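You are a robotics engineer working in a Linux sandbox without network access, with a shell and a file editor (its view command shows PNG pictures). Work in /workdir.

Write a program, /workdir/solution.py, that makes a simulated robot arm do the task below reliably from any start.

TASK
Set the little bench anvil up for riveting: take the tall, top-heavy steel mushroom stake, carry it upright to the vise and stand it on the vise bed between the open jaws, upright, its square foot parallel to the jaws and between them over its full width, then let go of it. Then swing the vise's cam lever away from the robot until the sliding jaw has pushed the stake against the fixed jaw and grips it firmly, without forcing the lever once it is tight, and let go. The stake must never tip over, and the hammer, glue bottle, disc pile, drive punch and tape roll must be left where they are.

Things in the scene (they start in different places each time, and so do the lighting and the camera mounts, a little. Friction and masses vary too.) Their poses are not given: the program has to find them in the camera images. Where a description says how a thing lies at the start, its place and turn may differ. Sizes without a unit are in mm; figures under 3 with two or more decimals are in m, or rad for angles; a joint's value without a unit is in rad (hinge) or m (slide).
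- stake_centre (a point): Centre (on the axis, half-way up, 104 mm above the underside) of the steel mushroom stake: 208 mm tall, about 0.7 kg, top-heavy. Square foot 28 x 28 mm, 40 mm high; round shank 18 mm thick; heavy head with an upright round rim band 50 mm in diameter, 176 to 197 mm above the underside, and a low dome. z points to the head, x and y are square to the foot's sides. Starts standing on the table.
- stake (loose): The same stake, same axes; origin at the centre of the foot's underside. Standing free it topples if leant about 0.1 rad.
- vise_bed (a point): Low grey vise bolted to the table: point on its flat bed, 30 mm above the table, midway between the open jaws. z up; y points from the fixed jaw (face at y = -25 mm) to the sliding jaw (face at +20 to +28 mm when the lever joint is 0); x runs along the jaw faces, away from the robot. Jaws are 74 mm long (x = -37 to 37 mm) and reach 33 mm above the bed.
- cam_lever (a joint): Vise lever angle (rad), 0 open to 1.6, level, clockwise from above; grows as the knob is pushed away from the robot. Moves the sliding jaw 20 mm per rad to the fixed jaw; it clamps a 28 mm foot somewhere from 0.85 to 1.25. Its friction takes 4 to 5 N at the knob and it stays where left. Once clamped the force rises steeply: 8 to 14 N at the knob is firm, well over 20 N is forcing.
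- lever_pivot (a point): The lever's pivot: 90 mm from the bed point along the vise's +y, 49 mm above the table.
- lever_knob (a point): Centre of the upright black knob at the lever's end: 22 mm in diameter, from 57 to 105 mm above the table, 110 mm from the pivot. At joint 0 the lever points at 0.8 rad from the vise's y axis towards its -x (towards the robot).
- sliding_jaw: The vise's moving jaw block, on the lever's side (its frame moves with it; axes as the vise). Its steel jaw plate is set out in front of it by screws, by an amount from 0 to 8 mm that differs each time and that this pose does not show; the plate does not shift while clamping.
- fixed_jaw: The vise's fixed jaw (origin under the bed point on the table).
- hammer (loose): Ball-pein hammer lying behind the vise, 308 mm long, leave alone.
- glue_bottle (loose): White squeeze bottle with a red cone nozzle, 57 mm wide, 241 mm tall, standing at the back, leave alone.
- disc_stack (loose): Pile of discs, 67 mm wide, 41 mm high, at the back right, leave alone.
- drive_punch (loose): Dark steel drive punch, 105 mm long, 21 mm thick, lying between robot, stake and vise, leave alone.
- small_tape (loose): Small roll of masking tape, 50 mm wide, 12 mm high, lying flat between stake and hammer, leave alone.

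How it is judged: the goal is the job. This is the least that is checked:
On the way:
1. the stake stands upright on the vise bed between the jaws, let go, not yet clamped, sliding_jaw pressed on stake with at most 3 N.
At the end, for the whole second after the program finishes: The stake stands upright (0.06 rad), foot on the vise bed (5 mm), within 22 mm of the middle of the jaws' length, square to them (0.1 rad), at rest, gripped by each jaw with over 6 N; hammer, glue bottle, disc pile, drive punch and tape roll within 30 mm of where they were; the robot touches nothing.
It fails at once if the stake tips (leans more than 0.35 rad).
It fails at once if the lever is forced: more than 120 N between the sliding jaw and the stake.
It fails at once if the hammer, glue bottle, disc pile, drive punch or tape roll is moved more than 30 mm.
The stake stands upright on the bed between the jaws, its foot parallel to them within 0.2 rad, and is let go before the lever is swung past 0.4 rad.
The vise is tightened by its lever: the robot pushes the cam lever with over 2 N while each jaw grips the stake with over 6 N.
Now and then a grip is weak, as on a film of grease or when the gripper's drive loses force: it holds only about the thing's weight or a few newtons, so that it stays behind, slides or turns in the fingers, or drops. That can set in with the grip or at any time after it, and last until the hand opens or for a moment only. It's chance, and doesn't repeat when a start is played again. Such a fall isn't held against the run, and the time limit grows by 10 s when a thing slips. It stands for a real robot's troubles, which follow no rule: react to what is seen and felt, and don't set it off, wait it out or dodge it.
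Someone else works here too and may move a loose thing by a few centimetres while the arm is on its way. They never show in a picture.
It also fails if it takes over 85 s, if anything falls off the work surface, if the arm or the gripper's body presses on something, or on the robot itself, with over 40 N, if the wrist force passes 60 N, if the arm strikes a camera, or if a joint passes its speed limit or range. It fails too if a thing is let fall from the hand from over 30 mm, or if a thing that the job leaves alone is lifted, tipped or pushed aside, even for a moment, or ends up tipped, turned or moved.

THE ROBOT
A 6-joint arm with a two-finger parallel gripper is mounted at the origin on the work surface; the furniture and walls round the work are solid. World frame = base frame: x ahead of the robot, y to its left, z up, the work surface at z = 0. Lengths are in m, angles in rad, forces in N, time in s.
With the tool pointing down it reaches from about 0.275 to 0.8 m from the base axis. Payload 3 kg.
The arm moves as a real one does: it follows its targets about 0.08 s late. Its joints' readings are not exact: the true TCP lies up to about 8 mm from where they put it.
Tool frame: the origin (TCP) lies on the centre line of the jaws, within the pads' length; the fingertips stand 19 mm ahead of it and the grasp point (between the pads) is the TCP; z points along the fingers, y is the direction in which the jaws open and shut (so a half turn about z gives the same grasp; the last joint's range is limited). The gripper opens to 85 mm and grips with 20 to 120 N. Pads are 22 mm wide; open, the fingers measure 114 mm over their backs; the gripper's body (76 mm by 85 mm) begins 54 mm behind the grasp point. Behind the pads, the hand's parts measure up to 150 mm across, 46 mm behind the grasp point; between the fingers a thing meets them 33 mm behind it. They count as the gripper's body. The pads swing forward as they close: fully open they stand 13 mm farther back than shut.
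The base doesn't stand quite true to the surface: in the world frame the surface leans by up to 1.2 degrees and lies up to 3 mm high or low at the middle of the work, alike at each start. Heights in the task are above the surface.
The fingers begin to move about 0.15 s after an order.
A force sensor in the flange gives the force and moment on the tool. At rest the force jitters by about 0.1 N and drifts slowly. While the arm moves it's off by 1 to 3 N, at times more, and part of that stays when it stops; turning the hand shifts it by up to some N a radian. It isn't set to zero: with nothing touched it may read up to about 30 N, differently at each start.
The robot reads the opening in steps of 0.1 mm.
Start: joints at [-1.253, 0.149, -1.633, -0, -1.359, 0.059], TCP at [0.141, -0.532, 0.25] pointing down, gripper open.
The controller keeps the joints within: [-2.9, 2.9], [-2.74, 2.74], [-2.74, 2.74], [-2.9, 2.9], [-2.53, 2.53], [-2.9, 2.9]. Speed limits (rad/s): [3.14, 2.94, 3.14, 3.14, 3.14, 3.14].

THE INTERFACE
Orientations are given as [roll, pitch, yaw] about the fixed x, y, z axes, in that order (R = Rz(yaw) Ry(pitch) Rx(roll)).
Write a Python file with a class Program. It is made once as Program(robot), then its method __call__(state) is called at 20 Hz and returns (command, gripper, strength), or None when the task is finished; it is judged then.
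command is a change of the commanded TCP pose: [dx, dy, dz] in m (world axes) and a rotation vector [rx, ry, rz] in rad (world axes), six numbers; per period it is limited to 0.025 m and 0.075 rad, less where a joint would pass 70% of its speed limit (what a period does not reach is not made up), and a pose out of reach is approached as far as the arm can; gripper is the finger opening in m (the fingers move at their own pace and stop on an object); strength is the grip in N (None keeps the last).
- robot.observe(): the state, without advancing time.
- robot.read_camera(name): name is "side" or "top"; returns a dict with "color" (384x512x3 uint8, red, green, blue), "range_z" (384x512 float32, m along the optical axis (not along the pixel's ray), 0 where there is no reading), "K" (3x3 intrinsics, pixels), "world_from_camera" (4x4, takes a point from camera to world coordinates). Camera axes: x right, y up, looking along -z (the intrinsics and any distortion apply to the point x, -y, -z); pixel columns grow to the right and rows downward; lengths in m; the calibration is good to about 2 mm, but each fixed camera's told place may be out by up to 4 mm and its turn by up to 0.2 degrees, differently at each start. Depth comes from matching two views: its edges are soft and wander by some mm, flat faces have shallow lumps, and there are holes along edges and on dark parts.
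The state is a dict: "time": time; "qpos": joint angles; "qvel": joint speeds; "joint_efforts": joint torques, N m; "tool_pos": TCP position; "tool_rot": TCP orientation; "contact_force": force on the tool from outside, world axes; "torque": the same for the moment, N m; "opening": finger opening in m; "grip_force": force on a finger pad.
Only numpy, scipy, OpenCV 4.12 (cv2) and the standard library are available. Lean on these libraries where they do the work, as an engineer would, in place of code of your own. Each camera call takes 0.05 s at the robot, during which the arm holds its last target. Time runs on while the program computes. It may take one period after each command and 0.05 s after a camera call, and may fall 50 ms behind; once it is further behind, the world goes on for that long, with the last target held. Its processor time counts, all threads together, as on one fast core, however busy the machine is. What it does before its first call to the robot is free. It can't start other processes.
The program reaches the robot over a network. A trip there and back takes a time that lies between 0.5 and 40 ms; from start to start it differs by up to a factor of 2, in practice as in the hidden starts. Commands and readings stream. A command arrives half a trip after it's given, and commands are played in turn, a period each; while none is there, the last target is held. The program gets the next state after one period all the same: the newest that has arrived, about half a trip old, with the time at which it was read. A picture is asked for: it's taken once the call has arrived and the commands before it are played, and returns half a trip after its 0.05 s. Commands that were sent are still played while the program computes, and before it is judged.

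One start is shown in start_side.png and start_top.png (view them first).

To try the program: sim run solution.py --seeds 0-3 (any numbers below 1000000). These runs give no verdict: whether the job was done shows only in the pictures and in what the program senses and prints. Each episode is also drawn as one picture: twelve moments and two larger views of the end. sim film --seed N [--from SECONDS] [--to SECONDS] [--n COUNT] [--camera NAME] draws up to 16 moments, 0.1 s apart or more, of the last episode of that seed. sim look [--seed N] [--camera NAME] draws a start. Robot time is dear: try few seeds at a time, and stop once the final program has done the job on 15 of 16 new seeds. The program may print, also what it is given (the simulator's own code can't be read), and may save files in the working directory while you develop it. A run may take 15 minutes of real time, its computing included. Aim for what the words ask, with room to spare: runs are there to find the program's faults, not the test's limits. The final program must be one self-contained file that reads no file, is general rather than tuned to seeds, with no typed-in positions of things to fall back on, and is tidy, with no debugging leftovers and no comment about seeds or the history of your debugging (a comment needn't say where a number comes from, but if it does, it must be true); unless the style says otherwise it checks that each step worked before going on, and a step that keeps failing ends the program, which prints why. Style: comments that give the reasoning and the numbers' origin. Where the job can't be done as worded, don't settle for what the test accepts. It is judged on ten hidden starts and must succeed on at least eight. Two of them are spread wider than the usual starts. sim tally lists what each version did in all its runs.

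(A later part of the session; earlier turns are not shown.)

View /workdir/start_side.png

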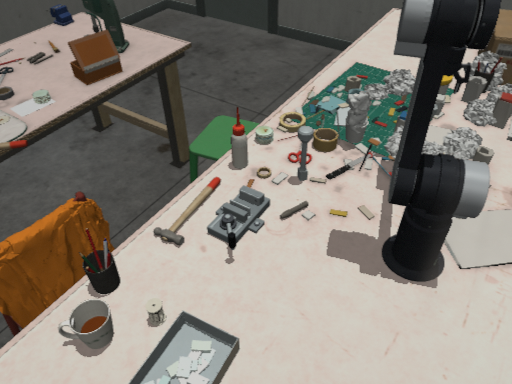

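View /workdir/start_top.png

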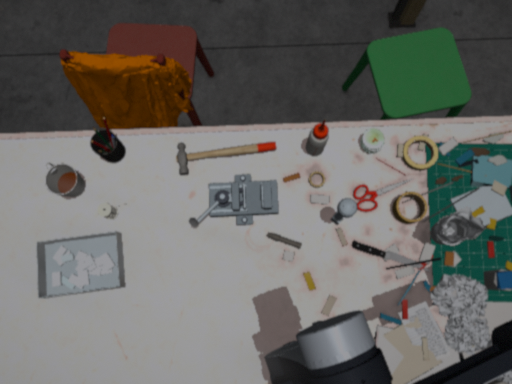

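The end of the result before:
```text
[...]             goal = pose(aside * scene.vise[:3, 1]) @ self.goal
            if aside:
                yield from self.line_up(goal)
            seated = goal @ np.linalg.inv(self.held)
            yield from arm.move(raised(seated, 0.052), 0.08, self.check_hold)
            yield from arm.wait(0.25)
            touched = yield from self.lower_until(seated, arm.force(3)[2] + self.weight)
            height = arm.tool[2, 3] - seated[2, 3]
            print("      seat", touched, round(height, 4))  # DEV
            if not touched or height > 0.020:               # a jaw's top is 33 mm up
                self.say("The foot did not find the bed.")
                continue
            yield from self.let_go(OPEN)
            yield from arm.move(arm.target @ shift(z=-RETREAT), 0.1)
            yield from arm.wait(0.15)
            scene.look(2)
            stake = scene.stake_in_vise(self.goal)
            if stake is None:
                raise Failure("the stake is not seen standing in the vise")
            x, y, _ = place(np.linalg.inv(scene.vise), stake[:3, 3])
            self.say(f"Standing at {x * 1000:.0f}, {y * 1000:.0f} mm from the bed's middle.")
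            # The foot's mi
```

```bash
cd /workdir && cp solution.py solution_dev_backup.py && cat -n solution.py | sed -n 1,560p
```

```bash
cd /workdir && cat -n solution.py | sed -n '561,$p'
```

```text
     1	"""Stand the mushroom stake in the vise and clamp it with the cam lever.
     2	
     3	The stake is heavy and top-heavy, so it is taken with a level hand on the shank
     4	just under the head: that is about at its centre of mass, and the top camera
     5	keeps the head in view.  The cameras find things (roughly by depth, finely by
     6	their outlines in colour); the force sensor centres the fingers, finds the bed
     7	and tells when the lever is tight.
     8	
     9	Poses are 4x4 matrices in the world frame.  Units are m, rad, N and s.
    10	"""
    11	from collections import deque
    12	from copy import copy
    13	
    14	import cv2
    15	import numpy as np
    16	from scipy import ndimage, optimize
    17	from scipy.spatial import cKDTree
    18	from scipy.spatial.transform import Rotation
    19	
    20	PERIOD = 0.05
    21	QUARTER = np.pi / 2
    22	
    23	
    24	class Failure(Exception):
    25	    """A step went wrong in a way that ends the job."""
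    26	
    27	
    28	# ------------------------------------------------------------------ geometry
    29	
    30	def pose(position=(0, 0, 0), rotvec=(0, 0, 0)):
    31	    T = np.eye(4)
    32	    T[:3, :3] = Rotation.from_rotvec(rotvec).as_matrix()
    33	    T[:3, 3] = position
    34	    return T
    35	
    36	
    37	def shift(x=0.0, y=0.0, z=0.0):
    38	    return pose((x, y, z))
    39	
    40	
    41	def spin(angle):
    42	    return pose(rotvec=(0, 0, angle))
    43	
    44	
    45	def place(T, points):
    46	    return points @ T[:3, :3].T + T[:3, 3]
    47	
    48	
    49	def difference(a, b):
    50	    """Translation and rotation vector (world axes) that take pose a to pose b."""
    51	    turn = Rotation.from_matrix(b[:3, :3] @ a[:3, :3].T).as_rotvec()
    52	    return np.r_[b[:3, 3] - a[:3, 3], turn]
    53	
    54	
    55	def displaced(T, change):
    56	    moved = pose(T[:3, 3] + change[:3], change[3:])
    57	    moved[:3, :3] = moved[:3, :3] @ T[:3, :3]
    58	    return moved
    59	
    60	
    61	def yaw_of(T):
    62	    return np.arctan2(T[1, 0], T[0, 0])
    63	
    64	
    65	def lean(a, b):
    66	    """Angle between the z axes of two poses."""
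    67	    return np.arccos(np.clip(a[:3, 2] @ b[:3, 2], -1, 1))
    68	
    69	
    70	def wrap(angle, period=2 * np.pi):
    71	    return (angle + period / 2) % period - period / 2
    72	
    73	
    74	def grid(*axes):
    75	    return np.stack(np.meshgrid(*axes, indexing="ij"), -1).reshape(-1, len(axes))
    76	
    77	
    78	# ------------------------------------------------------- shapes (given in mm)
    79	
    80	def box(half_x, y0, y1, z0, z1):
    81	    return grid((-half_x, half_x), (y0, y1), (z0, z1)) / 1000
    82	
    83	
    84	def turned(*profile):
    85	    """Rings of points round the z axis, one for each (radius, height)."""
    86	    a = np.linspace(0, 2 * np.pi, 24, endpoint=False)
    87	    return np.vstack([np.c_[r * np.cos(a), r * np.sin(a), np.full(a.size, z)]
    88	                      for r, z in profile]) / 1000
    89	
    90	
    91	# A shape is a list of convex parts.  Sizes are the task's; the stake's bevel, collar,
    92	# flare and dome, the vise's base, lugs and jaw blocks and the bottle's shoulder were
    93	# measured in the camera pictures, where the stake looks 0.4 mm slimmer all round.
    94	STAKE = [np.vstack([box(13.6, -12.6, 12.6, 1, 38), box(12.6, -13.6, 13.6, 1, 38),
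    95	                    box(12.6, -12.6, 12.6, 0, 39)]),
    96	         turned((13, 39), (8.6, 50)),
    97	         turned((8.6, 40), (8.6, 160)),
    98	         turned((8.6, 156), (24.6, 176), (24.6, 197), (20, 202), (12, 206), (0, 207.6))]
    99	VISE = [box(50, -72.5, 132.5, 0, 30), box(77, 4.5, 55, 0, 10),      # origin on the table
   100	        box(37, -52, -25, 30, 63), box(37, 42, 63, 30, 63)]
   101	KNOB = [turned((11, 57), (11, 105))]
   102	BOTTLE = [turned(*[(29, z) for z in range(0, 166, 15)], (20, 180), (8, 200), (6, 220),
   103	                 (4, 241))]
   104	BED = 0.030
   105	SHANK = 0.018
   106	LEVER = 0.110
   107	
   108	
   109	def knob_pose(vise, angle):
   110	    """On the table under the knob: y along the lever, x the way that tightens."""
   111	    return vise @ shift(y=0.090) @ spin(0.8 - angle) @ shift(y=LEVER)
   112	
   113	
   114	# ---------------------------------------------------------------- perception
   115	
   116	MIN_EDGE = 3.5      # edge strength is 1.4 on a plain background and about 6 on a true outline
   117	
   118	
   119	class View:
   120	    """One camera's picture, averaged over a few shots."""
   121	
   122	    def __init__(self, shots, correction):
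   123	        self.K = shots[0]["K"]
   124	        self.axes = shots[0]["world_from_camera"][:3, :3]
   125	        self.eye = shots[0]["world_from_camera"][:3, 3] + correction
   126	        color = np.mean([s["color"] for s in shots], 0, dtype=np.float32)
   127	        self.color = cv2.GaussianBlur(color, (0, 0), 0.6)
   128	        ranges = np.array([s["range_z"] for s in shots])
   129	        self.depth = ranges.sum(0) / np.maximum((ranges > 0).sum(0), 1)
   130	        self.depth[self.depth == 0] = np.nan
   131	        self.lowest = -np.inf
   132	
   133	    def only_above(self, z):
   134	        """The same picture, with outlines used only above a height."""
   135	        view = copy(self)
   136	        view.lowest = z
   137	        return view
   138	
   139	    def cloud(self):
   140	        v, u = np.indices(self.depth.shape)
   141	        rays = np.dstack([(u - self.K[0, 2]) / self.K[0, 0],
   142	                          (self.K[1, 2] - v) / self.K[1, 1], -np.ones(u.shape)])
   143	        return self.eye + (rays * self.depth[..., None]) @ self.axes.T
   144	
   145	    def project(self, points):
   146	        q = (points - self.eye) @ self.axes
   147	        return np.stack([self.K[0, 2] - self.K[0, 0] * q[..., 0] / q[..., 2],
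   148	                         self.K[1, 2] + self.K[1, 1] * q[..., 1] / q[..., 2]], -1)
   149	
   150	    def red(self):
   151	        return self.color[..., 0] > 1.8 * self.color[..., 1:].max(-1)
   152	
   153	    def covered_by(self, shape, T, margin):
   154	        mask = np.zeros(self.depth.shape, np.uint8)
   155	        for part in shape:
   156	            hull = cv2.convexHull(self.project(place(T, part)).round().astype(np.int32))
   157	            cv2.fillConvexPoly(mask, hull, 1)
   158	        return ndimage.binary_dilation(mask, iterations=margin)
   159	
   160	    def hidden(self, points):
   161	        """Which points lie behind something, such as the arm, that reads well nearer."""
   162	        seen = ndimage.map_coordinates(self.depth, self.project(points).T[::-1], order=0,
   163	                                       mode="nearest")
   164	        return seen < (self.eye - points) @ self.axes[:, 2] - 0.06
   165	
   166	    def shown(self, part, T):
   167	        """Share of a part's outline that nothing hides."""
   168	        return 1 - self.hidden(place(T, part)).mean()
   169	
   170	    def outline(self, shape, T, parts=None):
   171	        """Visible points of the shape's silhouette (its own frame), and their image normals."""
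   172	        pixels = [self.project(place(T, part)).astype(np.float32) for part in shape]
   173	        hulls = [cv2.convexHull(p, returnPoints=False).ravel() for p in pixels]
   174	        points, normals = [], []
   175	        for k in parts or range(len(shape)):
   176	            ring = np.r_[hulls[k], hulls[k][0]]
   177	            sides = np.diff(pixels[k][ring], axis=0)
   178	            run = np.r_[0, np.cumsum(np.linalg.norm(sides, axis=1))]
   179	            at = np.arange(0.25, run[-1], 0.7)
   180	            p = np.column_stack([np.interp(at, run, c) for c in shape[k][ring].T])
   181	            side = sides[np.searchsorted(run, at) - 1]
   182	            uv = self.project(place(T, p))
   183	            keep = place(T, p)[:, 2] > self.lowest
   184	            for j in set(range(len(shape))) - {k}:
   185	                other = pixels[j][hulls[j]]
   186	                keep &= [cv2.pointPolygonTest(other, tuple(x), True) < -0.5 for x in uv]
   187	            keep &= ~self.hidden(place(T, p))
   188	            points.append(p[keep])
   189	            normals.append((side[:, ::-1] * (1, -1) / np.linalg.norm(side, axis=1)[:, None])[keep])
   190	        return np.vstack(points), np.vstack(normals)
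   191	
   192	    def edge_strength(self, points, normals):
   193	        """Colour step across the outline at each point; points may hold many trial poses.
   194	
   195	        The square root makes a faint edge all round count for more than a strong
   196	        one in part, such as that of a shadow.
   197	        """
   198	        if not len(normals):
   199	            return np.zeros(points.shape[:-1])
   200	        uv = self.project(points).reshape(-1, len(normals), 2)
   201	        outer, inner = (cv2.remap(self.color, (uv + d * normals).astype(np.float32), None,
   202	                                  cv2.INTER_LINEAR) for d in (0.7, -0.7))
   203	        return np.sqrt(np.linalg.norm(outer - inner, axis=-1) + 2).reshape(points.shape[:-1])
   204	
   205	
   206	def scores(views, shape, T, offsets, parts=None):
   207	    """Mean edge strength of a shape's outline for each translation (in its own axes)."""
   208	    strengths = []
   209	    for view in views:
   210	        points, normals = view.outline(shape, T, parts)
   211	        strengths.append(view.edge_strength(place(T, points + offsets[:, None]), normals))
   212	    strengths = np.hstack(strengths)
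   213	    return strengths.sum(1) / max(strengths.shape[1], 1)
   214	
   215	
   216	def match(views, shape, T, offsets, parts=None):
   217	    """Score and pose of the best of the given translations."""
   218	    score = scores(views, shape, T, offsets, parts)
   219	    return score.max(), T @ pose(offsets[score.argmax()])
   220	
   221	
   222	def polish(views, shape, T, free, penalty=lambda T: 0.0):
   223	    """Fit a shape's outline over the free ones of x, y, z, rx, ry, rz (0..5, its own axes)."""
   224	    outlines = [view.outline(shape, T) for view in views]
   225	    scale = np.array([0.002] * 3 + [0.015] * 3)[free]      # each under a pixel at the outline
   226	
   227	    def trial(x):
   228	        change = np.zeros(6)
   229	        change[free] = x * scale
   230	        return T @ pose(change[:3], change[3:])
   231	
   232	    def cost(x):
   233	        U = trial(x)
   234	        strengths = np.hstack([view.edge_strength(place(U, points), normals)
   235	                               for view, (points, normals) in zip(views, outlines)])
   236	        return penalty(U) - strengths.sum() / max(strengths.size, 1)
   237	
   238	    simplex = np.vstack([np.zeros(len(free)), np.eye(len(free))])
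   239	    best = optimize.minimize(cost, simplex[0], method="Nelder-Mead",
   240	                             options=dict(initial_simplex=simplex, xatol=0.05, fatol=0.002))
   241	    return -best.fun, trial(best.x)
   242	
   243	
   244	def flat_offsets(reach, step):
   245	    steps = np.arange(-reach, reach + step / 2, step)
   246	    return grid(steps, steps, [0.0])
   247	
   248	
   249	FOOT_TURNS = np.linspace(-QUARTER / 2, QUARTER / 2, 32, endpoint=False)
   250	
   251	
   252	def foot_fit(view, stake):
   253	    """How well the square foot's outline fits at each of FOOT_TURNS; zeros if it is hidden.
   254	
   255	    The foot is only ten pixels wide, so it may slide by half a pixel to find its fit.
   256	    """
   257	    if view.shown(STAKE[0], stake) < 0.7:
   258	        return np.zeros(len(FOOT_TURNS))
   259	    slack = flat_offsets(0.0015, 0.00075)
   260	    fit = np.array([match([view], STAKE, stake @ spin(a), slack, [0])[0] for a in FOOT_TURNS])
   261	    return ndimage.gaussian_filter1d(fit / fit.mean() - 1, 1.5, mode="wrap")
   262	
   263	
   264	def best_turn(fit):
   265	    if not fit.any():
   266	        return 0.0
   267	    k = fit.argmax()
   268	    a, b, c = fit.take([k - 1, k, k + 1], mode="wrap")      # the top of a parabola through these
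   269	    return FOOT_TURNS[k] + (FOOT_TURNS[1] - FOOT_TURNS[0]) * (a - c) / (2 * (a - 2 * b + c))
   270	
   271	
   272	def before_robot(points):
   273	    """Which points lie over the part of the bench where the arm can work."""
   274	    radius = np.hypot(points[..., 0], points[..., 1])
   275	    return (radius > 0.27) & (radius < 0.9) & (points[..., 0] > 0)
   276	
   277	
   278	def near_table(cloud):
   279	    return before_robot(cloud) & (abs(cloud[..., 1]) < 0.35) & (abs(cloud[..., 2]) < 0.03)
   280	
   281	
   282	def fit_table(cloud):
   283	    """Table plane z = a x + b y + c as one camera sees it."""
   284	    p = cloud[near_table(cloud)]
   285	    terms = np.c_[p[:, :2], np.ones(len(p))]
   286	    on_table = np.ones(len(p), bool)
   287	    for _ in range(5):
   288	        plane = np.linalg.lstsq(terms[on_table], p[on_table, 2], rcond=None)[0]
   289	        on_table = abs(p[:, 2] - terms @ plane) < 0.007     # the depth's lumps stay within this
   290	    return plane
   291	
   292	
   293	class Scene:
   294	    """What the cameras tell: table, vise, lever, stake, bottle and other obstacles."""
   295	
   296	    def __init__(self, robot):
   297	        self.robot = robot
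   298	        self.correction = {"top": np.zeros(3), "side": np.zeros(3)}
   299	        self.bottle = None
   300	        self.look(3)
   301	        self.top_plane = fit_table(self.top.cloud())
   302	        self.plane = (self.top_plane + fit_table(self.side.cloud())) / 2
   303	        self.find_vise()
   304	        self.lever = self.find_lever(-0.1, 0.4)
   305	        self.find_bottle()
   306	        self.stake = self.find_stake()
   307	        if self.stake is None:
   308	            raise Failure("no upright stake in sight")
   309	        self.map_clutter()
   310	        # Where the side camera sees bare, lit table: nearly as bright as most of it is.
   311	        self.first_side = self.side
   312	        grey, cloud = self.side.color.mean(-1), self.side.cloud()
   313	        self.bare = grey > 0.8 * np.median(grey[near_table(cloud)])
   314	
   315	    def look(self, shots=1):
   316	        self.top, self.side = self.views = [
   317	            View([self.robot.read_camera(name) for _ in range(shots)], self.correction[name])
   318	            for name in ("top", "side")]
   319	
   320	    def on_table(self, x, y, yaw=0.0):
   321	        """Pose on the table with z square to it."""
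   322	        a, b, c = self.plane
   323	        return pose((x, y, a * x + b * y + c), (b, -a, 0)) @ spin(yaw)
   324	
   325	    def relief(self):
   326	        """The top camera's points, with z as the height above the table."""
   327	        cloud = self.top.cloud() - self.correction["top"]
   328	        cloud[..., 2] -= cloud[..., :2] @ self.top_plane[:2] + self.top_plane[2]
   329	        return cloud + self.correction["top"]
   330	
   331	    def find_vise(self):
   332	        """Match a height template, then the outline; then make both cameras agree on it."""
   333	        cell, half = 0.004, 36
   334	        cloud = self.relief()
   335	        p = cloud[before_robot(cloud) & (cloud[..., 2] > -0.03)]
   336	        corner = p[:, :2].min(0) - half * cell
   337	        index = tuple(((p[:, :2] - corner) / cell).round().astype(int).T)
   338	        total, count = np.zeros((2, index[0].max() + half, index[1].max() + half), np.float32)
   339	        np.add.at(total, index, np.clip(p[:, 2], 0, 0.08))
   340	        np.add.at(count, index, 1)
   341	        heights = (ndimage.gaussian_filter(total, 1)
   342	                   / np.maximum(ndimage.gaussian_filter(count, 1), 1e-3))
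   343	        found = []
   344	        for yaw in np.arange(-1.0, 1.01, 0.05):             # its x runs away from the robot
   345	            template = np.zeros((2 * half + 1,) * 2, np.float32)
   346	            for part in sorted(VISE, key=lambda part: part[:, 2].max()):
   347	                hull = cv2.convexHull((16 * (place(spin(yaw), part)[:, 1::-1] / cell + half))
   348	                                      .astype(np.int32))
   349	                cv2.fillConvexPoly(template, hull, part[:, 2].max(), shift=4)
   350	            near = ndimage.binary_dilation(template, iterations=4).astype(np.float32)
   351	            template = ndimage.gaussian_filter(template, 1.5)
   352	            fit = cv2.matchTemplate(heights, template, cv2.TM_SQDIFF, mask=near)
   353	            misfit, _, (column, row), _ = cv2.minMaxLoc(fit / (template ** 2).sum())
   354	            found.append((misfit, *(corner + (np.array([row, column]) + half) * cell), yaw))
   355	        misfit, *rough = min(found)
   356	        if misfit > 0.4:                                    # a bare table gives 1
   357	            raise Failure("the vise is not in sight")
   358	
   359	        def refine(view, start, reach, turns):
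   360	            tries = [match([view], VISE, start @ spin(a), flat_offsets(reach, 0.0015))
   361	                     for a in turns]
   362	            return polish([view], VISE, max(tries, key=lambda t: t[0])[1], [0, 1, 5])[1]
   363	
   364	        by_top = refine(self.top, self.on_table(*rough), 0.009, np.arange(-0.08, 0.081, 0.02))
   365	        by_side = refine(self.side, by_top, 0.021, [0.0])
   366	        # The side camera's errors are stretched by its slanting view, so it gets less weight.
   367	        self.vise = displaced(by_top, 0.3 * difference(by_top, by_side))
   368	        for name, view, seen in (("top", self.top, by_top), ("side", self.side, by_side)):
   369	            self.correction[name] = self.vise[:3, 3] - seen[:3, 3]
   370	            view.eye = view.eye + self.correction[name]
   371	
   372	    def find_lever(self, low, high):
   373	        slack = flat_offsets(0.001, 0.001)
   374	        return max(np.arange(low, high, 0.015),
   375	                   key=lambda a: match(self.views, KNOB, knob_pose(self.vise, a), slack)[0])
   376	
   377	    def blobs(self, wanted, low, high):
   378	        """Points of each patch of wanted pixels that lies between two heights."""
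   379	        cloud = self.relief()
   380	        mask = wanted & before_robot(cloud) & (cloud[..., 2] > low) & (cloud[..., 2] < high)
   381	        labels, count = ndimage.label(mask)
   382	        sizes = np.bincount(labels.ravel())
   383	        return [cloud[labels == k] for k in range(1, count + 1) if sizes[k] >= 25]
   384	
   385	    def find_bottle(self):
   386	        """By its red cap.  While that is hidden the last known place is kept."""
   387	        caps = self.blobs(self.top.red(), 0.135, 0.24)
   388	        if caps:
   389	            self.bottle = self.on_table(*max(caps, key=len)[:, :2].mean(0))
   390	
   391	    def find_stake(self, last=None):
   392	        """Pose of the stake if it stands on the table, else None.
   393	
   394	        Every head-sized patch of the right height is tried, and so are the surroundings
   395	        of its last place, where the hand may hide the head from above.
   396	        """
   397	        searches = [] if last is None else [(last, flat_offsets(0.048, 0.002))]
   398	        for blob in self.blobs(~self.top.red(), 0.175, 0.225):
   399	            centre, radius = cv2.minEnclosingCircle(blob[:, :2].astype(np.float32))
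   400	            if 0.016 < radius < 0.036:                      # the head's is 0.025
   401	                searches.append((self.on_table(*centre), flat_offsets(0.012, 0.0015)))
   402	        found = [polish(self.views, STAKE, match(self.views, STAKE, *search)[1], [0, 1])
   403	                 for search in searches]
   404	        score, stake = max(found, key=lambda f: f[0], default=(0, None))
   405	        if score < MIN_EDGE:
   406	            return None
   407	        # Shadows touch the foot here, so this turn may be 0.2 rad out; it is measured again in hand.
   408	        turn = best_turn(0.5 * foot_fit(self.top, stake) + foot_fit(self.side, stake))
   409	        return polish(self.views, STAKE, stake @ spin(turn), [0, 1])[1]
   410	
   411	    def stake_in_hand(self, expected):
   412	        """Pose of the held stake, which may have slid down; None if it is not there.
   413	
   414	        A lean towards the side camera is seen only to about 0.03 rad, so a lean is
   415	        believed only if it fits the outline clearly better than the expected pose.
   416	        """
   417	        views = [self.top.only_above(expected[2, 3] + 0.165), self.side]    # the hand hides the rest
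   418	        steps = np.arange(-0.0105, 0.011, 0.0015)
   419	        offsets = grid(steps, steps, np.arange(-0.024, 0.011, 0.0015))
   420	        fits = scores(views, STAKE, expected, offsets)
   421	        # The fit is flat for some 4 mm along the side camera's ray, so the good fits are
   422	        # averaged, favouring those within 4 mm (the arm's usual error) of the expected
   423	        # place but leaving a slide down possible.
   424	        near = np.exp(-0.5 * (offsets / 0.004) ** 2)
   425	        prior = near[:, 0] * near[:, 1] * (near[:, 2] + 0.05 * (offsets[:, 2] < 0))
   426	        score = fits.max()
   427	        stake = expected @ pose(np.average(offsets, 0, prior * np.exp((fits - score) / 0.08)))
   428	        if self.side.shown(STAKE[0], stake) > 0.7:
   429	            # Leaning it about the pads finds the rough lean; a small one is the likelier.
   430	            tries = [match(views, STAKE, stake @ shift(z=0.15) @ pose(rotvec=r) @ shift(z=-0.15),
   431	                           flat_offsets(0.003, 0.0015))
   432	                     for r in grid(*[np.arange(-0.12, 0.121, 0.03)] * 2, [0.0])]
   433	            rough = max(tries, key=lambda t: t[0] - 50 * lean(t[1], expected) ** 2)[1]
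   434	            better, leaning = polish(views, STAKE, rough, [0, 1, 2, 3, 4],
   435	                                     lambda T: 50 * lean(T, expected) ** 2)
   436	            print("      near", round(score, 2), round(better, 2), difference(stake, leaning)[3:5].round(3))  # DEV
   437	            if better > 1.03 * score:
   438	                score, stake = better, leaning
   439	        return stake if score > MIN_EDGE else None
   440	
   441	    def stake_in_vise(self, expected):
   442	        """Pose of the stake if it stands upright on the bed, else None.  The jaws hide its foot."""
   443	        views = [view.only_above(expected[2, 3] + 0.06) for view in self.views]
   444	        rough = match(views, STAKE, expected, flat_offsets(0.024, 0.0015))[1]
   445	        score, stake = polish(views, STAKE, rough, [0, 1])
   446	        print("      invise", round(score, 2))  # DEV
   447	        return stake if score > MIN_EDGE else None
   448	
   449	    def backdrop(self, stake):
   450	        """Share of bare table behind the foot, seen from the side, were the stake held there."""
   451	        view = self.first_side
   452	        patch = view.covered_by([turned((26, -8), (26, 45))], stake, 1)
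   453	        return self.bare[patch].sum() / max(patch.sum(), 1) * view.shown(STAKE[0], stake)
   454	
   455	    def map_clutter(self):
   456	        """Columns of points under all that stands up, except the arm, stake and bottle."""
   457	        cloud = self.relief()
   458	        height = np.nan_to_num(cloud[..., 2])
   459	        skip = ndimage.binary_dilation(height > 0.3, iterations=5)
   460	        skip |= self.top.covered_by(STAKE, self.stake, 5)
   461	        if self.bottle is not None:
   462	            skip |= self.top.covered_by(BOTTLE, self.bottle, 5)
   463	        solid = ndimage.binary_opening((height > 0.02) & ~skip) & before_robot(cloud)
   464	        tops = np.unique((cloud[solid] / 0.005).round(), axis=0) * 0.005
   465	        points = np.vstack([tops - (0, 0, drop) for drop in np.arange(0, 0.3, 0.015)])
   466	        points = points[points[:, 2] > 0.015]
   467	        points[:, 2] += points[:, :2] @ self.plane[:2] + self.plane[2]
   468	        # The black knob gives little depth, so it is put in from its model.
   469	        self.clutter = np.vstack([points, place(knob_pose(self.vise, self.lever), KNOB[0])])
   470	
   471	    def obstacles(self):
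   472	        bottle = [] if self.bottle is None else [place(self.bottle, BOTTLE[0])]
   473	        return cKDTree(np.vstack([self.clutter] + bottle))
   474	
   475	
   476	# ---------------------------------------------------------------- kinematics
   477	
   478	# Link sizes fitted to the robot's own joint and TCP readings.
   479	SHOULDER_Z, SHOULDER_Y, UPPER_ARM, FOREARM, WRIST_Y, HAND = (
   480	    0.283, 0.0181, 0.3768, 0.5043, -0.0504, 0.2996)
   481	
   482	# Tool axes in a frame whose z is up and whose x is the heading.
   483	LEVEL = pose(rotvec=(0, -QUARTER, 0)) @ pose(rotvec=(np.pi, 0, 0))      # z ahead, x up
   484	DOWN = pose(rotvec=(np.pi, 0, 0))                                       # z down, x ahead
   485	
   486	
   487	def forward(q):
   488	    """Poses of the forearm's end, the wrist and the tool."""
   489	    forearm = (spin(q[0]) @ pose((0, SHOULDER_Y, SHOULDER_Z), (0, q[1], 0))
   490	               @ pose((0, 0, UPPER_ARM), (0, -q[2], 0)) @ pose((0, 0, FOREARM), (0, 0, q[3])))
   491	    wrist = forearm @ pose((0, WRIST_Y, 0), (0, -q[4], 0))
   492	    return forearm, wrist, wrist @ pose((0, 0, HAND), (0, 0, q[5] + np.pi))
   493	
   494	
   495	def inverse(tool, bend):
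   496	    """Elbow-up joints for a tool pose, with joint 5 of sign `bend`; None if there are none.
   497	
   498	    The wrist's sideways offset turns with joint 4, so its direction is iterated.
   499	    """
   500	    ahead = tool[:3, 2]
   501	    wrist = tool[:3, 3] - HAND * ahead
   502	    axis5 = np.array([-wrist[1], wrist[0], 0]) / np.hypot(*wrist[:2])
   503	    for _ in range(40):
   504	        x, y, z = wrist - WRIST_Y * axis5 - (0, 0, SHOULDER_Z)
   505	        out = np.sqrt(max(x * x + y * y - SHOULDER_Y ** 2, 1e-6))
   506	        cos3 = (out * out + z * z - UPPER_ARM ** 2 - FOREARM ** 2) / (2 * UPPER_ARM * FOREARM)
   507	        if abs(cos3) > 1:
   508	            return None
   509	        q1 = np.arctan2(y, x) - np.arctan2(SHOULDER_Y, out)
   510	        q3 = -np.arccos(cos3)
   511	        q2 = np.arctan2(out, z) + np.arctan2(FOREARM * np.sin(q3), UPPER_ARM + FOREARM * cos3)
   512	        forearm = Rotation.from_euler("ZY", [q1, q2 - q3]).as_matrix()
   513	        previous, axis5 = axis5, bend * np.cross(ahead, forearm[:, 2])
   514	        axis5 /= np.linalg.norm(axis5)
   515	        if np.linalg.norm(axis5 - previous) < 1e-4:
   516	            q4, q5, q6 = Rotation.from_matrix(forearm.T @ tool[:3, :3]).as_euler("ZYZ")
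   517	            if bend > 0:
   518	                return np.array([q1, q2, q3, wrap(q4 + np.pi), q5, q6])
   519	            return np.array([q1, q2, q3, q4, -q5, wrap(q6 + np.pi)])
   520	    return None
   521	
   522	
   523	# ------------------------------------------------------------------ planning
   524	
   525	GRIP_Z = 0.137      # pads' upper edges 8 mm (the arm's error) under the head's flare
   526	STANDOFF = 0.08     # from here the fingers go forward round the shank
   527	RETREAT = 0.06      # takes the fingertips out from under the head, with 25 mm to spare
   528	TRAVEL_Z = 0.35     # TCP height at which the hand clears the bottle and the clamped stake
   529	HOVER_Z = 0.12      # foot's height over the table in the carry; the jaws reach 0.063
   530	OVER_BOTTLE_Z = 0.29
   531	MAX_SWING = 3.0     # the most that the hand turns in the carry
   532	
   533	# Balls (x, y, z, radius) that enclose the open hand, the wrist with the forearm,
   534	# and the stake, each in its own frame.
   535	HAND_BALLS = np.array([(0, y, z, r) for side in (-1, 1) for y, z, r in
   536	                       ((side * 0.045, -0.005, 0.018), (side * 0.05, -0.046, 0.027))]
   537	                      + [(0, 0, z, 0.045) for z in np.arange(-0.08, -0.31, -0.03)])
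   538	ARM_BALLS = np.array([(0, y, 0, 0.04) for y in (-0.08, -0.04, 0, 0.02)]
   539	                     + [(0, 0, z, 0.05) for z in np.arange(-0.06, -0.4, -0.05)])
   540	STAKE_BALLS = np.array([(0, 0, z, 0.025) for z in np.arange(0.02, 0.2, 0.027)])
   541	
   542	
   543	def balls_at(T, balls):
   544	    return np.c_[place(T, balls[:, :3]), balls[:, 3]]
   545	
   546	
   547	def grip_pose(stake, turn):
   548	    """Level hand on the shank, heading `turn` from the stake's x axis."""
   549	    return stake @ spin(turn) @ shift(z=GRIP_Z) @ LEVEL
   550	
   551	
   552	def raised(tool, height):
   553	    """A level hand's pose moved up by `height`, square to the table."""
   554	    return tool @ shift(x=height)
   555	
   556	
   557	def at_travel_height(tool):
   558	    return shift(z=TRAVEL_Z - tool[2, 3]) @ tool
   559	
   560
```

```text
   561	def carry_path(start, end, bow, lead):
   562	    """Path between two level poses, bowed away from the base by `bow` half-way.
   563	
   564	    The hand does its turning early for a `lead` of 1 and late for -1.
   565	    """
   566	    change = difference(start, end)
   567	    middle = np.r_[start[:2, 3] + end[:2, 3], 0]
   568	    outward = middle / np.linalg.norm(middle)
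   569	
   570	    def path(s):
   571	        return displaced(start, np.r_[s * change[:3] + bow * np.sin(np.pi * s) * outward,
   572	                                      (s + lead * s * (1 - s)) * change[3:]])
   573	    return path
   574	
   575	
   576	class Planner:
   577	    """Chooses the level hand's headings at the stake and at the vise, and the way between."""
   578	
   579	    def __init__(self, scene, strict=True):
   580	        """Plans are made with strict margins, so that later corrections fit in the looser ones."""
   581	        self.scene = scene
   582	        self.obstacles = scene.obstacles()
   583	        self.gap = 0.022 if strict else 0.012       # to other things; the arm errs by up to 0.008
   584	        self.fold = 2.62 if strict else 2.69        # of joint 3: the forearm clears the shoulder
   585	        self.bend = 0.35 if strict else 0.2         # of joint 5, which is singular at zero
   586	        self.inner = 0.24 if strict else 0.21       # from the base's axis to the wrist
   587	
   588	    def arm_balls(self, tool):
   589	        """Balls round the arm in this pose, or None if it is cramped or near a singularity."""
   590	        q = inverse(tool, +1)
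   591	        if q is None or not (-self.fold < q[2] < -0.5 and abs(q[3]) < 2.5 and self.bend < q[4] < 2.3):
   592	            return None
   593	        forearm, wrist, _ = forward(q)
   594	        if min(np.hypot(*forearm[:2, 3]), np.hypot(*wrist[:2, 3])) < self.inner:
   595	            return None
   596	        return np.vstack([balls_at(tool, HAND_BALLS), balls_at(forearm, ARM_BALLS)])
   597	
   598	    def clearance(self, tools, loaded=False):
   599	        least = np.inf
   600	        for tool in tools:
   601	            balls = self.arm_balls(tool)
   602	            if balls is None:
   603	                return -np.inf
   604	            if loaded:
   605	                stake = tool @ np.linalg.inv(grip_pose(np.eye(4), 0))
   606	                balls = np.vstack([balls, balls_at(stake, STAKE_BALLS)])
   607	            gaps = self.obstacles.query(balls[:, :3], distance_upper_bound=0.12)[0]
   608	            least = min(least, (gaps - balls[:, 3]).min())
   609	        return least
   610	
   611	    def grip_cost(self, stake, turn, back):
   612	        """Cost of a heading: closeness to things, and hiding the foot from the side camera."""
   613	        grip = grip_pose(stake, turn)
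   614	        if grip[:2, 2] @ grip[:2, 3] < -0.2:                # pointing back at the robot
   615	            return np.inf
   616	        outside = grip @ shift(z=-back)
   617	        clearance = self.clearance([outside, grip, raised(outside, 0.06), raised(grip, 0.1),
   618	                                    at_travel_height(outside)])
   619	        if clearance < self.gap:
   620	            return np.inf
   621	        return 60 * max(0.045 - clearance, 0) + 40 * np.clip(0.03 - self.sight_gap(grip), 0, 0.04)
   622	
   623	    def sight_gap(self, tool):
   624	        """How far the arm stays from the side camera's line of sight to the held stake's foot."""
   625	        balls = self.arm_balls(tool)
   626	        foot = raised(tool, 0.03 - GRIP_Z)[:3, 3]
   627	        sight = (self.scene.side.eye - foot) / np.linalg.norm(self.scene.side.eye - foot)
   628	        return (np.linalg.norm(np.cross(balls[:, :3] - foot, sight), axis=1) - balls[:, 3]).min()
   629	
   630	    def with_foot_at(self, tool, height):
   631	        table = self.scene.on_table(*tool[:2, 3])[2, 3]
   632	        return raised(tool, table + height + GRIP_Z - tool[2, 3])
   633	
   634	    def carry(self, start, end):
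   635	        """Cost and path of a free carry between two level poses: low if possible, and short."""
   636	        far = max(np.hypot(*T[:2, 3]) for T in (start, end))
   637	        checks = sorted(np.linspace(0, 1, 17), key=lambda s: abs(s - 0.5))  # likeliest blocked first
   638	        shapes = sorted(grid(np.arange(-0.15, 0.16, 0.03), (0, -0.8, 0.8)),
   639	                        key=lambda shape: abs(shape[0]) + 0.05 * abs(shape[1]))
   640	        for cost, height in ((0.0, HOVER_Z), (0.5, OVER_BOTTLE_Z)):
   641	            ends = [self.with_foot_at(T, height) for T in (start, end)]
   642	            # It may come no nearer to things than its ends do, up to a generous 35 mm.
   643	            room = max(min(self.clearance(ends, loaded=True), 0.038), self.gap) - 0.003
   644	            for bow, lead in shapes:
   645	                path = carry_path(*ends, bow, lead)
   646	                # Not so far out that the stake leaves the bench.
   647	                if (np.hypot(*path(0.5)[:2, 3]) < max(far + 0.02, 0.64) and all(
   648	                        self.clearance([path(s)], loaded=True) > room for s in checks)):
   649	                    return cost + abs(bow) + np.linalg.norm(difference(*ends)[:3]), path
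   650	        return np.inf, None
   651	
   652	    def heading(self, stake, goal):
   653	        """The hand's heading from the stake's x axis and the goal turned by quarters to suit, or None."""
   654	        turns = np.linspace(0, 2 * np.pi, 72, endpoint=False)
   655	        pick = [self.grip_cost(stake, turn, STANDOFF) for turn in turns]
   656	        put = np.array([self.grip_cost(goal, turn, RETREAT) for turn in turns])
   657	        # The foot's turn may prove 10 degrees out, so the headings next to it count too.
   658	        put += 0.5 * ndimage.maximum_filter1d(np.minimum(put, 8.0), 5, mode="wrap")
   659	        options = []
   660	        for i, k in np.ndindex(len(turns), 4):
   661	            end = goal @ spin(k * QUARTER)
   662	            swing = abs(wrap(yaw_of(end) - yaw_of(stake)))
   663	            cost = pick[i] + put[(i + k * len(turns) // 4) % len(turns)] + 0.4 * swing
   664	            if np.isfinite(cost) and swing < MAX_SWING:
   665	                options.append((cost, turns[i], end))
   666	        least, best = np.inf, None
   667	        for cost, turn, end in sorted(options, key=lambda option: option[0])[:20]:
   668	            if cost < least:
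   669	                cost += self.carry(grip_pose(stake, turn), grip_pose(end, turn))[0]
   670	                if cost < least:
   671	                    least, best = cost, (turn, end)
   672	        return best
   673	
   674	    def showing(self, start, end):
   675	        """Path to a spot where the foot shows against bare table, and three poses to show it in.
   676	
   677	        Views 0.3 rad apart cancel each other's errors.  None if there is no such spot.
   678	        """
   679	        a, b = start[:2, 3], end[:2, 3]
   680	        steps = np.arange(-0.21, 0.211, 0.03)
   681	        spots = []
   682	        for xy in (a + b) / 2 + grid(steps, steps):
   683	            if np.linalg.norm(xy) < 0.4:                    # too near the base for a level hand
   684	                continue
   685	            spot = self.scene.on_table(*xy) @ shift(z=HOVER_Z)
   686	            way = np.linalg.norm(xy - a) + np.linalg.norm(xy - b)
   687	            spots.append((6 * (1 - self.scene.backdrop(spot)) + way, spot))
   688	        headings = np.arange(-0.45, 1.9, 0.15)
   689	
   690	        def swing(run):
   691	            return sum(np.linalg.norm(difference(*pair)[3:])
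   692	                       for pair in ((start, run[0]), (run[-1], end)))
   693	
   694	        options = []
   695	        for cost, spot in sorted(spots, key=lambda s: s[0])[:100]:
   696	            tools = [grip_pose(spot, heading) for heading in headings]
   697	            free = [self.clearance([T], loaded=True) > 0.025 and self.sight_gap(T) > 0.025
   698	                    for T in tools]
   699	            runs = [tools[k:k + 5:2][::order] for k in range(len(tools) - 4) for order in (1, -1)
   700	                    if all(free[k:k + 5])]
   701	            if runs:
   702	                run = min(runs, key=swing)
   703	                (there, path), (onward, _) = self.carry(start, run[0]), self.carry(run[-1], end)
   704	                if np.isfinite(there + onward):
   705	                    options.append((cost + there + onward + 0.4 * swing(run), path, run))
   706	            if len(options) == 5:
   707	                break
   708	        return min(options, key=lambda option: option[0])[1:] if options else None
   709	
   710	    def route(self, stake, turn, goal):
   711	        """For the held stake: the goal turned by the best number of quarters, and the path there.
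   712	
   713	        If the hand has no room at any quarter, the foot may go in up to 0.1 rad askew,
   714	        half of what is allowed; the jaws square it as they close.
   715	        """
   716	        for askew in (0.0, 0.05, -0.05, 0.1, -0.1):
   717	            options = []
   718	            for end in (goal @ spin(k * QUARTER + askew) for k in range(4)):
   719	                swing = abs(wrap(yaw_of(end) - yaw_of(stake)))
   720	                cost = self.grip_cost(end, turn, RETREAT) + 0.4 * swing
   721	                if np.isfinite(cost) and swing < MAX_SWING:
   722	                    extra, path = self.carry(grip_pose(stake, turn), grip_pose(end, turn))
   723	                    if path:
   724	                        options.append((cost + extra, end, path))
   725	            if options:
   726	                return min(options, key=lambda option: option[0])[1:]
   727	        raise Failure("the way to the vise is blocked")
   728	
   729	
   730	# -------------------------------------------------------------------- motion
   731	
   732	OPEN = 0.085
   733	STRAIGHT_OUT = (-0.3, -2.3, 0.0, 0.5, 0.0)      # joints 2 to 6: hand about level, 0.45 m up
   734	
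   735	
   736	class Arm:
   737	    """Motions, written as generators that yield one command a period."""
   738	
   739	    def __init__(self):
   740	        self.state = self.target = None
   741	        self.opening, self.strength = OPEN, 40.0
   742	        self.wrenches = deque(maxlen=20)
   743	
   744	    def update(self, state):
   745	        self.state = state
   746	        self.wrenches.append(np.r_[state["contact_force"], state["torque"]])
   747	        if self.target is None:
   748	            self.target = self.tool
   749	
   750	    @property
   751	    def tool(self):
   752	        return pose(self.state["tool_pos"],
   753	                    Rotation.from_euler("xyz", self.state["tool_rot"]).as_rotvec())
   754	
   755	    def wrench(self, samples=2):
   756	        return np.mean(list(self.wrenches)[-samples:], 0)
   757	
   758	    def force(self, samples=2):
   759	        return self.wrench(samples)[:3]
   760	
   761	    def step(self, target):
   762	        command, self.target = difference(self.target, target), target
   763	        yield command, self.opening, self.strength
   764	
   765	    def wait(self, seconds):
   766	        for _ in range(round(seconds / PERIOD)):
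   767	            yield from self.step(self.target)
   768	
   769	    def follow(self, path, speed, stop=None, joints=None):
   770	        """Run path(0..1) with a smooth start and end.  Returns False if stop() ended it.
   771	
   772	        Speeds stay well under the controller's limits, as it drops what exceeds them.
   773	        """
   774	        samples = np.linspace(0, 1, 13)
   775	        poses = [path(s) for s in samples]
   776	        steps = np.array([difference(a, b) for a, b in zip(poses, poses[1:])])
   777	        bend = np.sign(self.state["qpos"][4])
   778	        qs = [joints(s) if joints else inverse(T, bend) for s, T in zip(samples, poses)]
   779	        if any(q is None for q in qs):
   780	            raise Failure("a move leads out of the arm's reach")
   781	        length = np.linalg.norm(steps[:, :3], axis=1).max() * len(steps)
   782	        turn = np.linalg.norm(steps[:, 3:], axis=1).max() * len(steps)
   783	        joint_turn = abs(np.diff(qs, axis=0)).max() * len(steps)
   784	        # The cosine ramp peaks at pi/2 times the mean speed; the root keeps short moves gentle.
   785	        duration = max(QUARTER * max(length / speed, turn / min(6 * speed, 1.3), joint_turn / 1.5),
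   786	                       np.sqrt(length / speed), 0.2)
   787	        for u in np.linspace(0, np.pi, int(duration / PERIOD) + 2)[1:]:
   788	            yield from self.step(path((1 - np.cos(u)) / 2))
   789	            if stop and stop():
   790	                return False
   791	        return True
   792	
   793	    def move(self, goal, speed, stop=None):
   794	        start, change = self.target, difference(self.target, goal)
   795	        return (yield from self.follow(lambda s: displaced(start, s * change), speed, stop))
   796	
   797	    def move_joints(self, goal):
   798	        start = inverse(self.target, np.sign(self.state["qpos"][4]))
   799	
   800	        def joints(s):
   801	            return start + s * (goal - start)
   802	        yield from self.follow(lambda s: forward(joints(s))[2], 0.45, joints=joints)
   803	        yield from self.wait(0.3)
   804	        error = difference(self.target, self.tool)
   805	        if np.linalg.norm(error[:3]) > 0.004 or np.linalg.norm(error[3:]) > 0.01:
   806	            self.target = self.tool                         # the controller dropped a part
   807	
   808	    def travel(self, goal, bend):
   809	        """Go through free space to a pose at travel height, bending the wrist over if need be.
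   810	
   811	        Joint 5 passes through zero, a singularity, with joint 4 at rest at zero:
   812	        the motion then lies in the arm's plane and the controller follows it.
   813	        """
   814	        end = inverse(goal, bend)
   815	        if end is None:
   816	            raise Failure("a move leads out of the arm's reach")
   817	        for _ in range(3):
   818	            now = self.state["qpos"]
   819	            if now[4] * bend < 0:
   820	                yield from self.move_joints(np.r_[end[0] if bend > 0 else now[0], STRAIGHT_OUT])
   821	            if bend < 0 or self.state["qpos"][4] > 0:
   822	                yield from self.move_joints(end)
   823	            if abs(self.state["qpos"] - end).max() < 0.05:
   824	                return
   825	        raise Failure("the wrist would not bend over")
   826	
   827	    def grip(self, opening, strength=None):
   828	        """Order an opening and wait until the fingers have come to rest."""
   829	        self.opening, self.strength = opening, strength or self.strength
   830	        yield from self.wait(0.25)
   831	        for _ in range(30):
< truncated lines 272-388 >
...op():
   949	                return False
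   950	        return True
   951	
   952	    def centre_on_shank(self):
   953	        """Close by feel, so that the arm's error does not push the stake over.
   954	
   955	        Well under a newton at the shank leans it.  When one finger feels that, the hand
   956	        moves towards that finger's side by the gap that is left.  The sensor's moment is
   957	        used, as it shows this with a third of the force's noise.
   958	        """
   959	        arm = self.arm
   960	        yield from arm.grip(HALF_OPEN, 20.0)
   961	        for settle in (0.3, 0.7, 0.7):
   962	            yield from arm.wait(settle)
   963	            zero = arm.wrench(5)[3:]
   964	
   965	            def push():
   966	                return (zero - arm.wrench()[3:]) @ arm.target[:3, 0] / SENSOR_ARM
   967	
   968	            if (yield from self.creep_fingers(SHANK + 0.001, lambda: abs(push()) > 0.18)):
   969	                return
   970	            gap = (arm.state["opening"] - SHANK) / 2 + 0.001    # it gives 1 mm before it is felt
   971	            print("      touch", round(gap, 4), round(push(), 2))  # DEV
   972	            if gap < 0.0025:
   973	                return
   974	            arm.opening = arm.state["opening"] + 0.002          # lets it stand straight again
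   975	            yield from arm.move(arm.target @ shift(y=np.sign(push()) * min(gap, 0.008)), 0.02)
   976	
   977	    def take(self, stake):
   978	        """Grip the shank and lift the stake a little, opening and trying again if the grip is weak."""
   979	        arm = self.arm
   980	        for _ in range(TRIES):
   981	            yield from self.centre_on_shank()
   982	            standing, empty = arm.target, arm.force(5)[2]
   983	            yield from self.creep_fingers(SHANK - 0.003)
   984	            yield from arm.grip(0.0, GRIP_FORCE)
   985	            if abs(arm.state["opening"] - SHANK) > 0.005:   # the pads give by 2.5 mm
   986	                self.say("The fingers did not close on the shank.")
   987	                yield from self.let_go(OPEN)
   988	                return False
   989	            if self.grip_is_firm():
   990	                yield from arm.move(raised(standing, 0.025), 0.04)
   991	                yield from arm.wait(0.3)
   992	                weight = empty - arm.force(4)[2]
   993	                if weight > WEIGHT / 2 and self.grip_is_firm():
   994	                    self.say(f"Lifted {weight:.1f} N.")
   995	                    self.weight = np.clip(weight, 5.0, 8.0)     # the reading may be 2 N out
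   996	                    self.held = np.linalg.inv(standing) @ stake
   997	                    return True
   998	                yield from self.lower_until(standing, empty)
   999	            self.say("The grip is weak; taking hold again.")
  1000	            yield from self.let_go(HALF_OPEN)
  1001	            yield from arm.move(standing, 0.04)
  1002	        return False
  1003	
  1004	    def grip_is_firm(self):
  1005	        return self.arm.state["grip_force"] > GRIP_FORCE / 2
  1006	
  1007	    # Carrying it and standing it in the vise
  1008	
  1009	    def check_hold(self):
  1010	        """If the stake slides, its flare comes to rest on the pads; shut fingers mean it is out."""
  1011	        if self.arm.state["opening"] < SHANK / 2:
  1012	            raise Lost
  1013	
  1014	    def see_held_stake(self):
  1015	        """Measure how the stake sits in the hand; True if it has slid since it was last seen."""
  1016	        arm, scene = self.arm, self.scene
  1017	        yield from arm.wait(0.25)
  1018	        scene.look(2)
  1019	        expected = arm.target @ self.held
  1020	        stake = scene.stake_in_hand(expected)
  1021	        self.check_hold()
  1022	        if stake is None:
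  1023	            raise Failure("the stake is not seen in the hand")
  1024	        print("      held", difference(expected, stake)[:3].round(4), round(best_turn(foot_fit(scene.side, stake)), 3), round(arm.state["grip_force"]))  # DEV
  1025	        self.held = np.linalg.inv(arm.target) @ stake
  1026	        slid = expected[2, 3] - stake[2, 3] > 0.006 or lean(expected, stake) > 0.01
  1027	        if slid:
  1028	            self.say("The stake has shifted in the fingers.")
  1029	        return slid
  1030	
  1031	    def measure_foot(self):
  1032	        """Show the foot to the side camera from a few angles, to learn how it is turned."""
  1033	        arm, scene = self.arm, self.scene
  1034	        scene.look()
  1035	        scene.find_bottle()
  1036	        planner = Planner(scene, strict=False)
  1037	        showing = planner.showing(arm.target, grip_pose(self.goal, self.turn))
  1038	        if showing:
  1039	            path, tools = showing
  1040	            yield from arm.move(path(0), 0.15, self.check_hold)
  1041	            yield from arm.follow(path, 0.18, self.check_hold)
  1042	        else:                                               # two backdrops are the next best
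  1043	            tools = [planner.with_foot_at(arm.target, z) for z in (HOVER_Z / 2, HOVER_Z)]
  1044	        fit = 0.02 * np.cos(4 * FOOT_TURNS)                 # a faint vote for the turn so far
  1045	        for tool in tools:
  1046	            yield from arm.move(tool, 0.18, self.check_hold)
  1047	            if (yield from self.see_held_stake()):
  1048	                fit *= 0.3                                  # it may have turned as well
  1049	            fit += foot_fit(scene.side, arm.target @ self.held)
  1050	        print("      turn", round(best_turn(fit), 3))  # DEV
  1051	        self.held = self.held @ spin(best_turn(fit))
  1052	        self.turn -= best_turn(fit)
  1053	
  1054	    def carry(self):
  1055	        arm, scene = self.arm, self.scene
  1056	        for _ in range(2):
  1057	            yield from self.measure_foot()
  1058	            scene.find_bottle()
  1059	            stake = arm.target @ np.linalg.inv(grip_pose(np.eye(4), self.turn))
  1060	            self.goal, path = Planner(scene, strict=False).route(stake, self.turn, self.goal)
  1061	            yield from arm.move(path(0), 0.15, self.check_hold)
  1062	            yield from arm.follow(path, 0.18, self.check_hold)
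  1063	            # Over the vise the foot's turn can't be seen well, so after a slide it is shown
  1064	            # again, unless that (10 s) would leave under 35 s for the rest of the job.
  1065	            slid = yield from self.line_up(self.goal)
  1066	            if not slid or arm.state["time"] > 40:
  1067	                return
  1068	
  1069	    def stand_in_vise(self):
  1070	        arm, scene = self.arm, self.scene
  1071	        for aside in (0.0, 0.006, -0.006, 0.012, -0.012):   # across the gap, should it meet a jaw
  1072	            goal = pose(aside * scene.vise[:3, 1]) @ self.goal
  1073	            if aside:
  1074	                yield from self.line_up(goal)
  1075	            seated = goal @ np.linalg.inv(self.held)
  1076	            yield from arm.move(raised(seated, 0.052), 0.08, self.check_hold)
  1077	            yield from arm.wait(0.25)
  1078	            touched = yield from self.lower_until(seated, arm.force(3)[2] + self.weight)
  1079	            height = arm.tool[2, 3] - seated[2, 3]
  1080	            print("      seat", touched, round(height, 4))  # DEV
  1081	            if not touched or height > 0.020:               # a jaw's top is 33 mm up
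  1082	                self.say("The foot did not find the bed.")
  1083	                continue
  1084	            yield from self.let_go(OPEN)
  1085	            yield from arm.move(arm.target @ shift(z=-RETREAT), 0.1)
  1086	            yield from arm.wait(0.15)
  1087	            scene.look(2)
  1088	            stake = scene.stake_in_vise(self.goal)
  1089	            if stake is None:
  1090	                raise Failure("the stake is not seen standing in the vise")
  1091	            x, y, _ = place(np.linalg.inv(scene.vise), stake[:3, 3])
  1092	            self.say(f"Standing at {x * 1000:.0f}, {y * 1000:.0f} mm from the bed's middle.")
  1093	            # The foot's middle has 23 mm to either side along the jaws, and 14 mm at most across.
  1094	            if abs(x) < 0.016 and abs(y) < 0.018:
  1095	                yield from arm.move(at_travel_height(arm.target), 0.25)
  1096	                return
  1097	            yield from arm.move(grip_pose(stake, self.turn), 0.06)
  1098	            if not (yield from self.take(stake)):
  1099	                break
  1100	        raise Failure("could not stand the stake between the jaws")
  1101	
  1102	    def line_up(self, goal):
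  1103	        """Bring the stake, as the cameras see it, over its place: this cancels the arm's error.
  1104	
  1105	        Returns whether it was seen to slide.
  1106	        """
  1107	        arm, slid = self.arm, False
  1108	        hover = goal @ shift(z=HOVER_Z - BED)
  1109	        yield from arm.move(hover @ np.linalg.inv(self.held), 0.15, self.check_hold)
  1110	        for _ in range(TRIES):
  1111	            slid |= yield from self.see_held_stake()
  1112	            error = difference(arm.target @ self.held, hover)
  1113	            yield from arm.move(hover @ np.linalg.inv(self.held), 0.06, self.check_hold)
  1114	            if np.linalg.norm(error[:2]) < 0.003 and np.linalg.norm(error[3:]) < 0.04:
  1115	                break
  1116	        return slid
  1117	
  1118	    def lower_until(self, seated, unloaded):
  1119	        """Lower until the vertical force is back near its unloaded reading; False if it never is."""
  1120	        arm = self.arm
  1121	
  1122	        def touched():
  1123	            return arm.force()[2] > unloaded - self.weight / 2
  1124	
  1125	        yield from arm.move(raised(seated, 0.010), 0.03, touched)
  1126	        while arm.target[2, 3] > seated[2, 3] - 0.015:
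  1127	            yield from arm.step(raised(arm.target, -0.006 * PERIOD))
  1128	            if touched():
  1129	                yield from arm.wait(0.25)
  1130	                if arm.force()[2] > unloaded - 0.3 * self.weight:   # borne, not just rubbing on a jaw
  1131	                    return True
  1132	        return False
  1133	
  1134	    def let_go(self, opening):
  1135	        """Open slowly at first, so that a slightly leaning stake settles against a pad."""
  1136	        self.arm.opening, self.arm.strength = self.arm.state["opening"], 20.0
  1137	        yield from self.creep_fingers(self.arm.opening + 0.016)
  1138	        yield from self.arm.grip(opening)
  1139	
  1140	    def withdraw(self, outside):
  1141	        yield from self.arm.grip(OPEN)
  1142	        yield from self.arm.move(outside, 0.1)
  1143	        yield from self.arm.move(at_travel_height(outside), 0.25)
  1144	
  1145	    # Clamping
  1146	
  1147	    def pushing(self, angle):
  1148	        """Hand pointing down behind the knob, which lies in the groove between the fingers' edges.
  1149	
  1150	        The fingertips stay 14 mm above the knob's lower end, clear of the lever's arm.
  1151	        """
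  1152	        return knob_pose(self.scene.vise, angle) @ shift(-0.021, self.outward, 0.090) @ DOWN
  1153	
  1154	    def clamp(self):
  1155	        arm, scene = self.arm, self.scene
  1156	        arm.opening, arm.strength = 0.010, 60.0
  1157	        yield from arm.travel(at_travel_height(self.pushing(scene.lever - RUN_UP)), -1)
  1158	        for self.outward in (0.0, 0.01, -0.01):
  1159	            tight = yield from self.swing_lever(scene.lever - RUN_UP)
  1160	            yield from arm.move(shift(z=0.1) @ arm.target, 0.2)
  1161	            yield from arm.wait(0.2)
  1162	            scene.look(2)
  1163	            scene.lever = scene.find_lever(-0.1, 1.6)
  1164	            if tight:
  1165	                break
  1166	            self.say("The lever is not tight yet.")
  1167	        else:
  1168	            raise Failure("could not tighten the lever")
  1169	        stake = scene.stake_in_vise(self.goal)
  1170	        if stake is None or not 0.7 < scene.lever < 1.4:
  1171	            raise Failure(f"the lever is tight at {scene.lever:.2f} rad, "
  1172	                          "but the stake is not seen squarely clamped")
  1173	        print("      final", place(np.linalg.inv(scene.vise), stake[:3, 3]).round(4))  # DEV
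  1174	        self.say(f"Done: the stake is clamped, with the lever at {scene.lever:.2f} rad.")
  1175	
  1176	    def swing_lever(self, angle):
  1177	        """Go down behind the knob and push it until it is firm; True if that was felt."""
  1178	        arm = self.arm
  1179	        yield from arm.move(shift(z=0.055) @ self.pushing(angle), 0.3)
  1180	        yield from arm.wait(0.2)
  1181	        free = arm.force(3)
  1182	        if not (yield from arm.move(self.pushing(angle), 0.06,
  1183	                                    lambda: arm.force()[2] - free[2] > 6)):
  1184	            return False
  1185	        for _ in range(TRIES):
  1186	            yield from arm.wait(0.3)
  1187	            angle = yield from self.push_until_firm(angle, arm.force(4))
  1188	            # The sensor's zero wanders as the hand turns, so the push is measured
  1189	            # against a reading taken just off the knob, without turning.
  1190	            yield from arm.wait(0.4)
  1191	            pressed = arm.force(4)
  1192	            yield from arm.move(arm.target @ shift(x=-0.012), 0.04)
  1193	            yield from arm.wait(0.35)
  1194	            push = (arm.force(4) - pressed) @ arm.target[:3, 0]
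  1195	            self.say(f"Pushed the knob with {push:.1f} N.")
  1196	            if not 2 < push < 8 or angle > 1.5:             # firm, or the knob was missed
  1197	                return push > 8
  1198	            angle -= 0.012 / LEVER
  1199	        return False
  1200	
  1201	    def push_until_firm(self, angle, zero):
  1202	        """Swing on until the force climbs over what friction takes, and return the angle.
  1203	
  1204	        Once the jaws grip, it climbs by about 5 N a millimetre, so the range where that
  1205	        can happen is crossed at 8 mm/s.  Stopping 3.5 N over the friction's 4 to 6 N
  1206	        then ends near 11 N, the middle of firm.
  1207	        """
  1208	        arm = self.arm
  1209	        start, pushes = angle, deque(maxlen=24)
  1210	        while angle < 1.55:
  1211	            angle += (0.3 if angle < 0.7 else 0.07) * PERIOD
  1212	            yield from arm.step(self.pushing(angle))
  1213	            pushes.append((zero - arm.force()) @ arm.target[:3, 0])
  1214	            friction = np.clip(np.median(pushes), 5.0, 9.0)
  1215	            if pushes[-1] > (13.0 if angle < 0.74 else friction + 3.5):
  1216	                break
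  1217	            if angle > start + 0.65 and np.median(pushes) < 1.5:     # it should have met it by now
  1218	                break
  1219	        return angle
```

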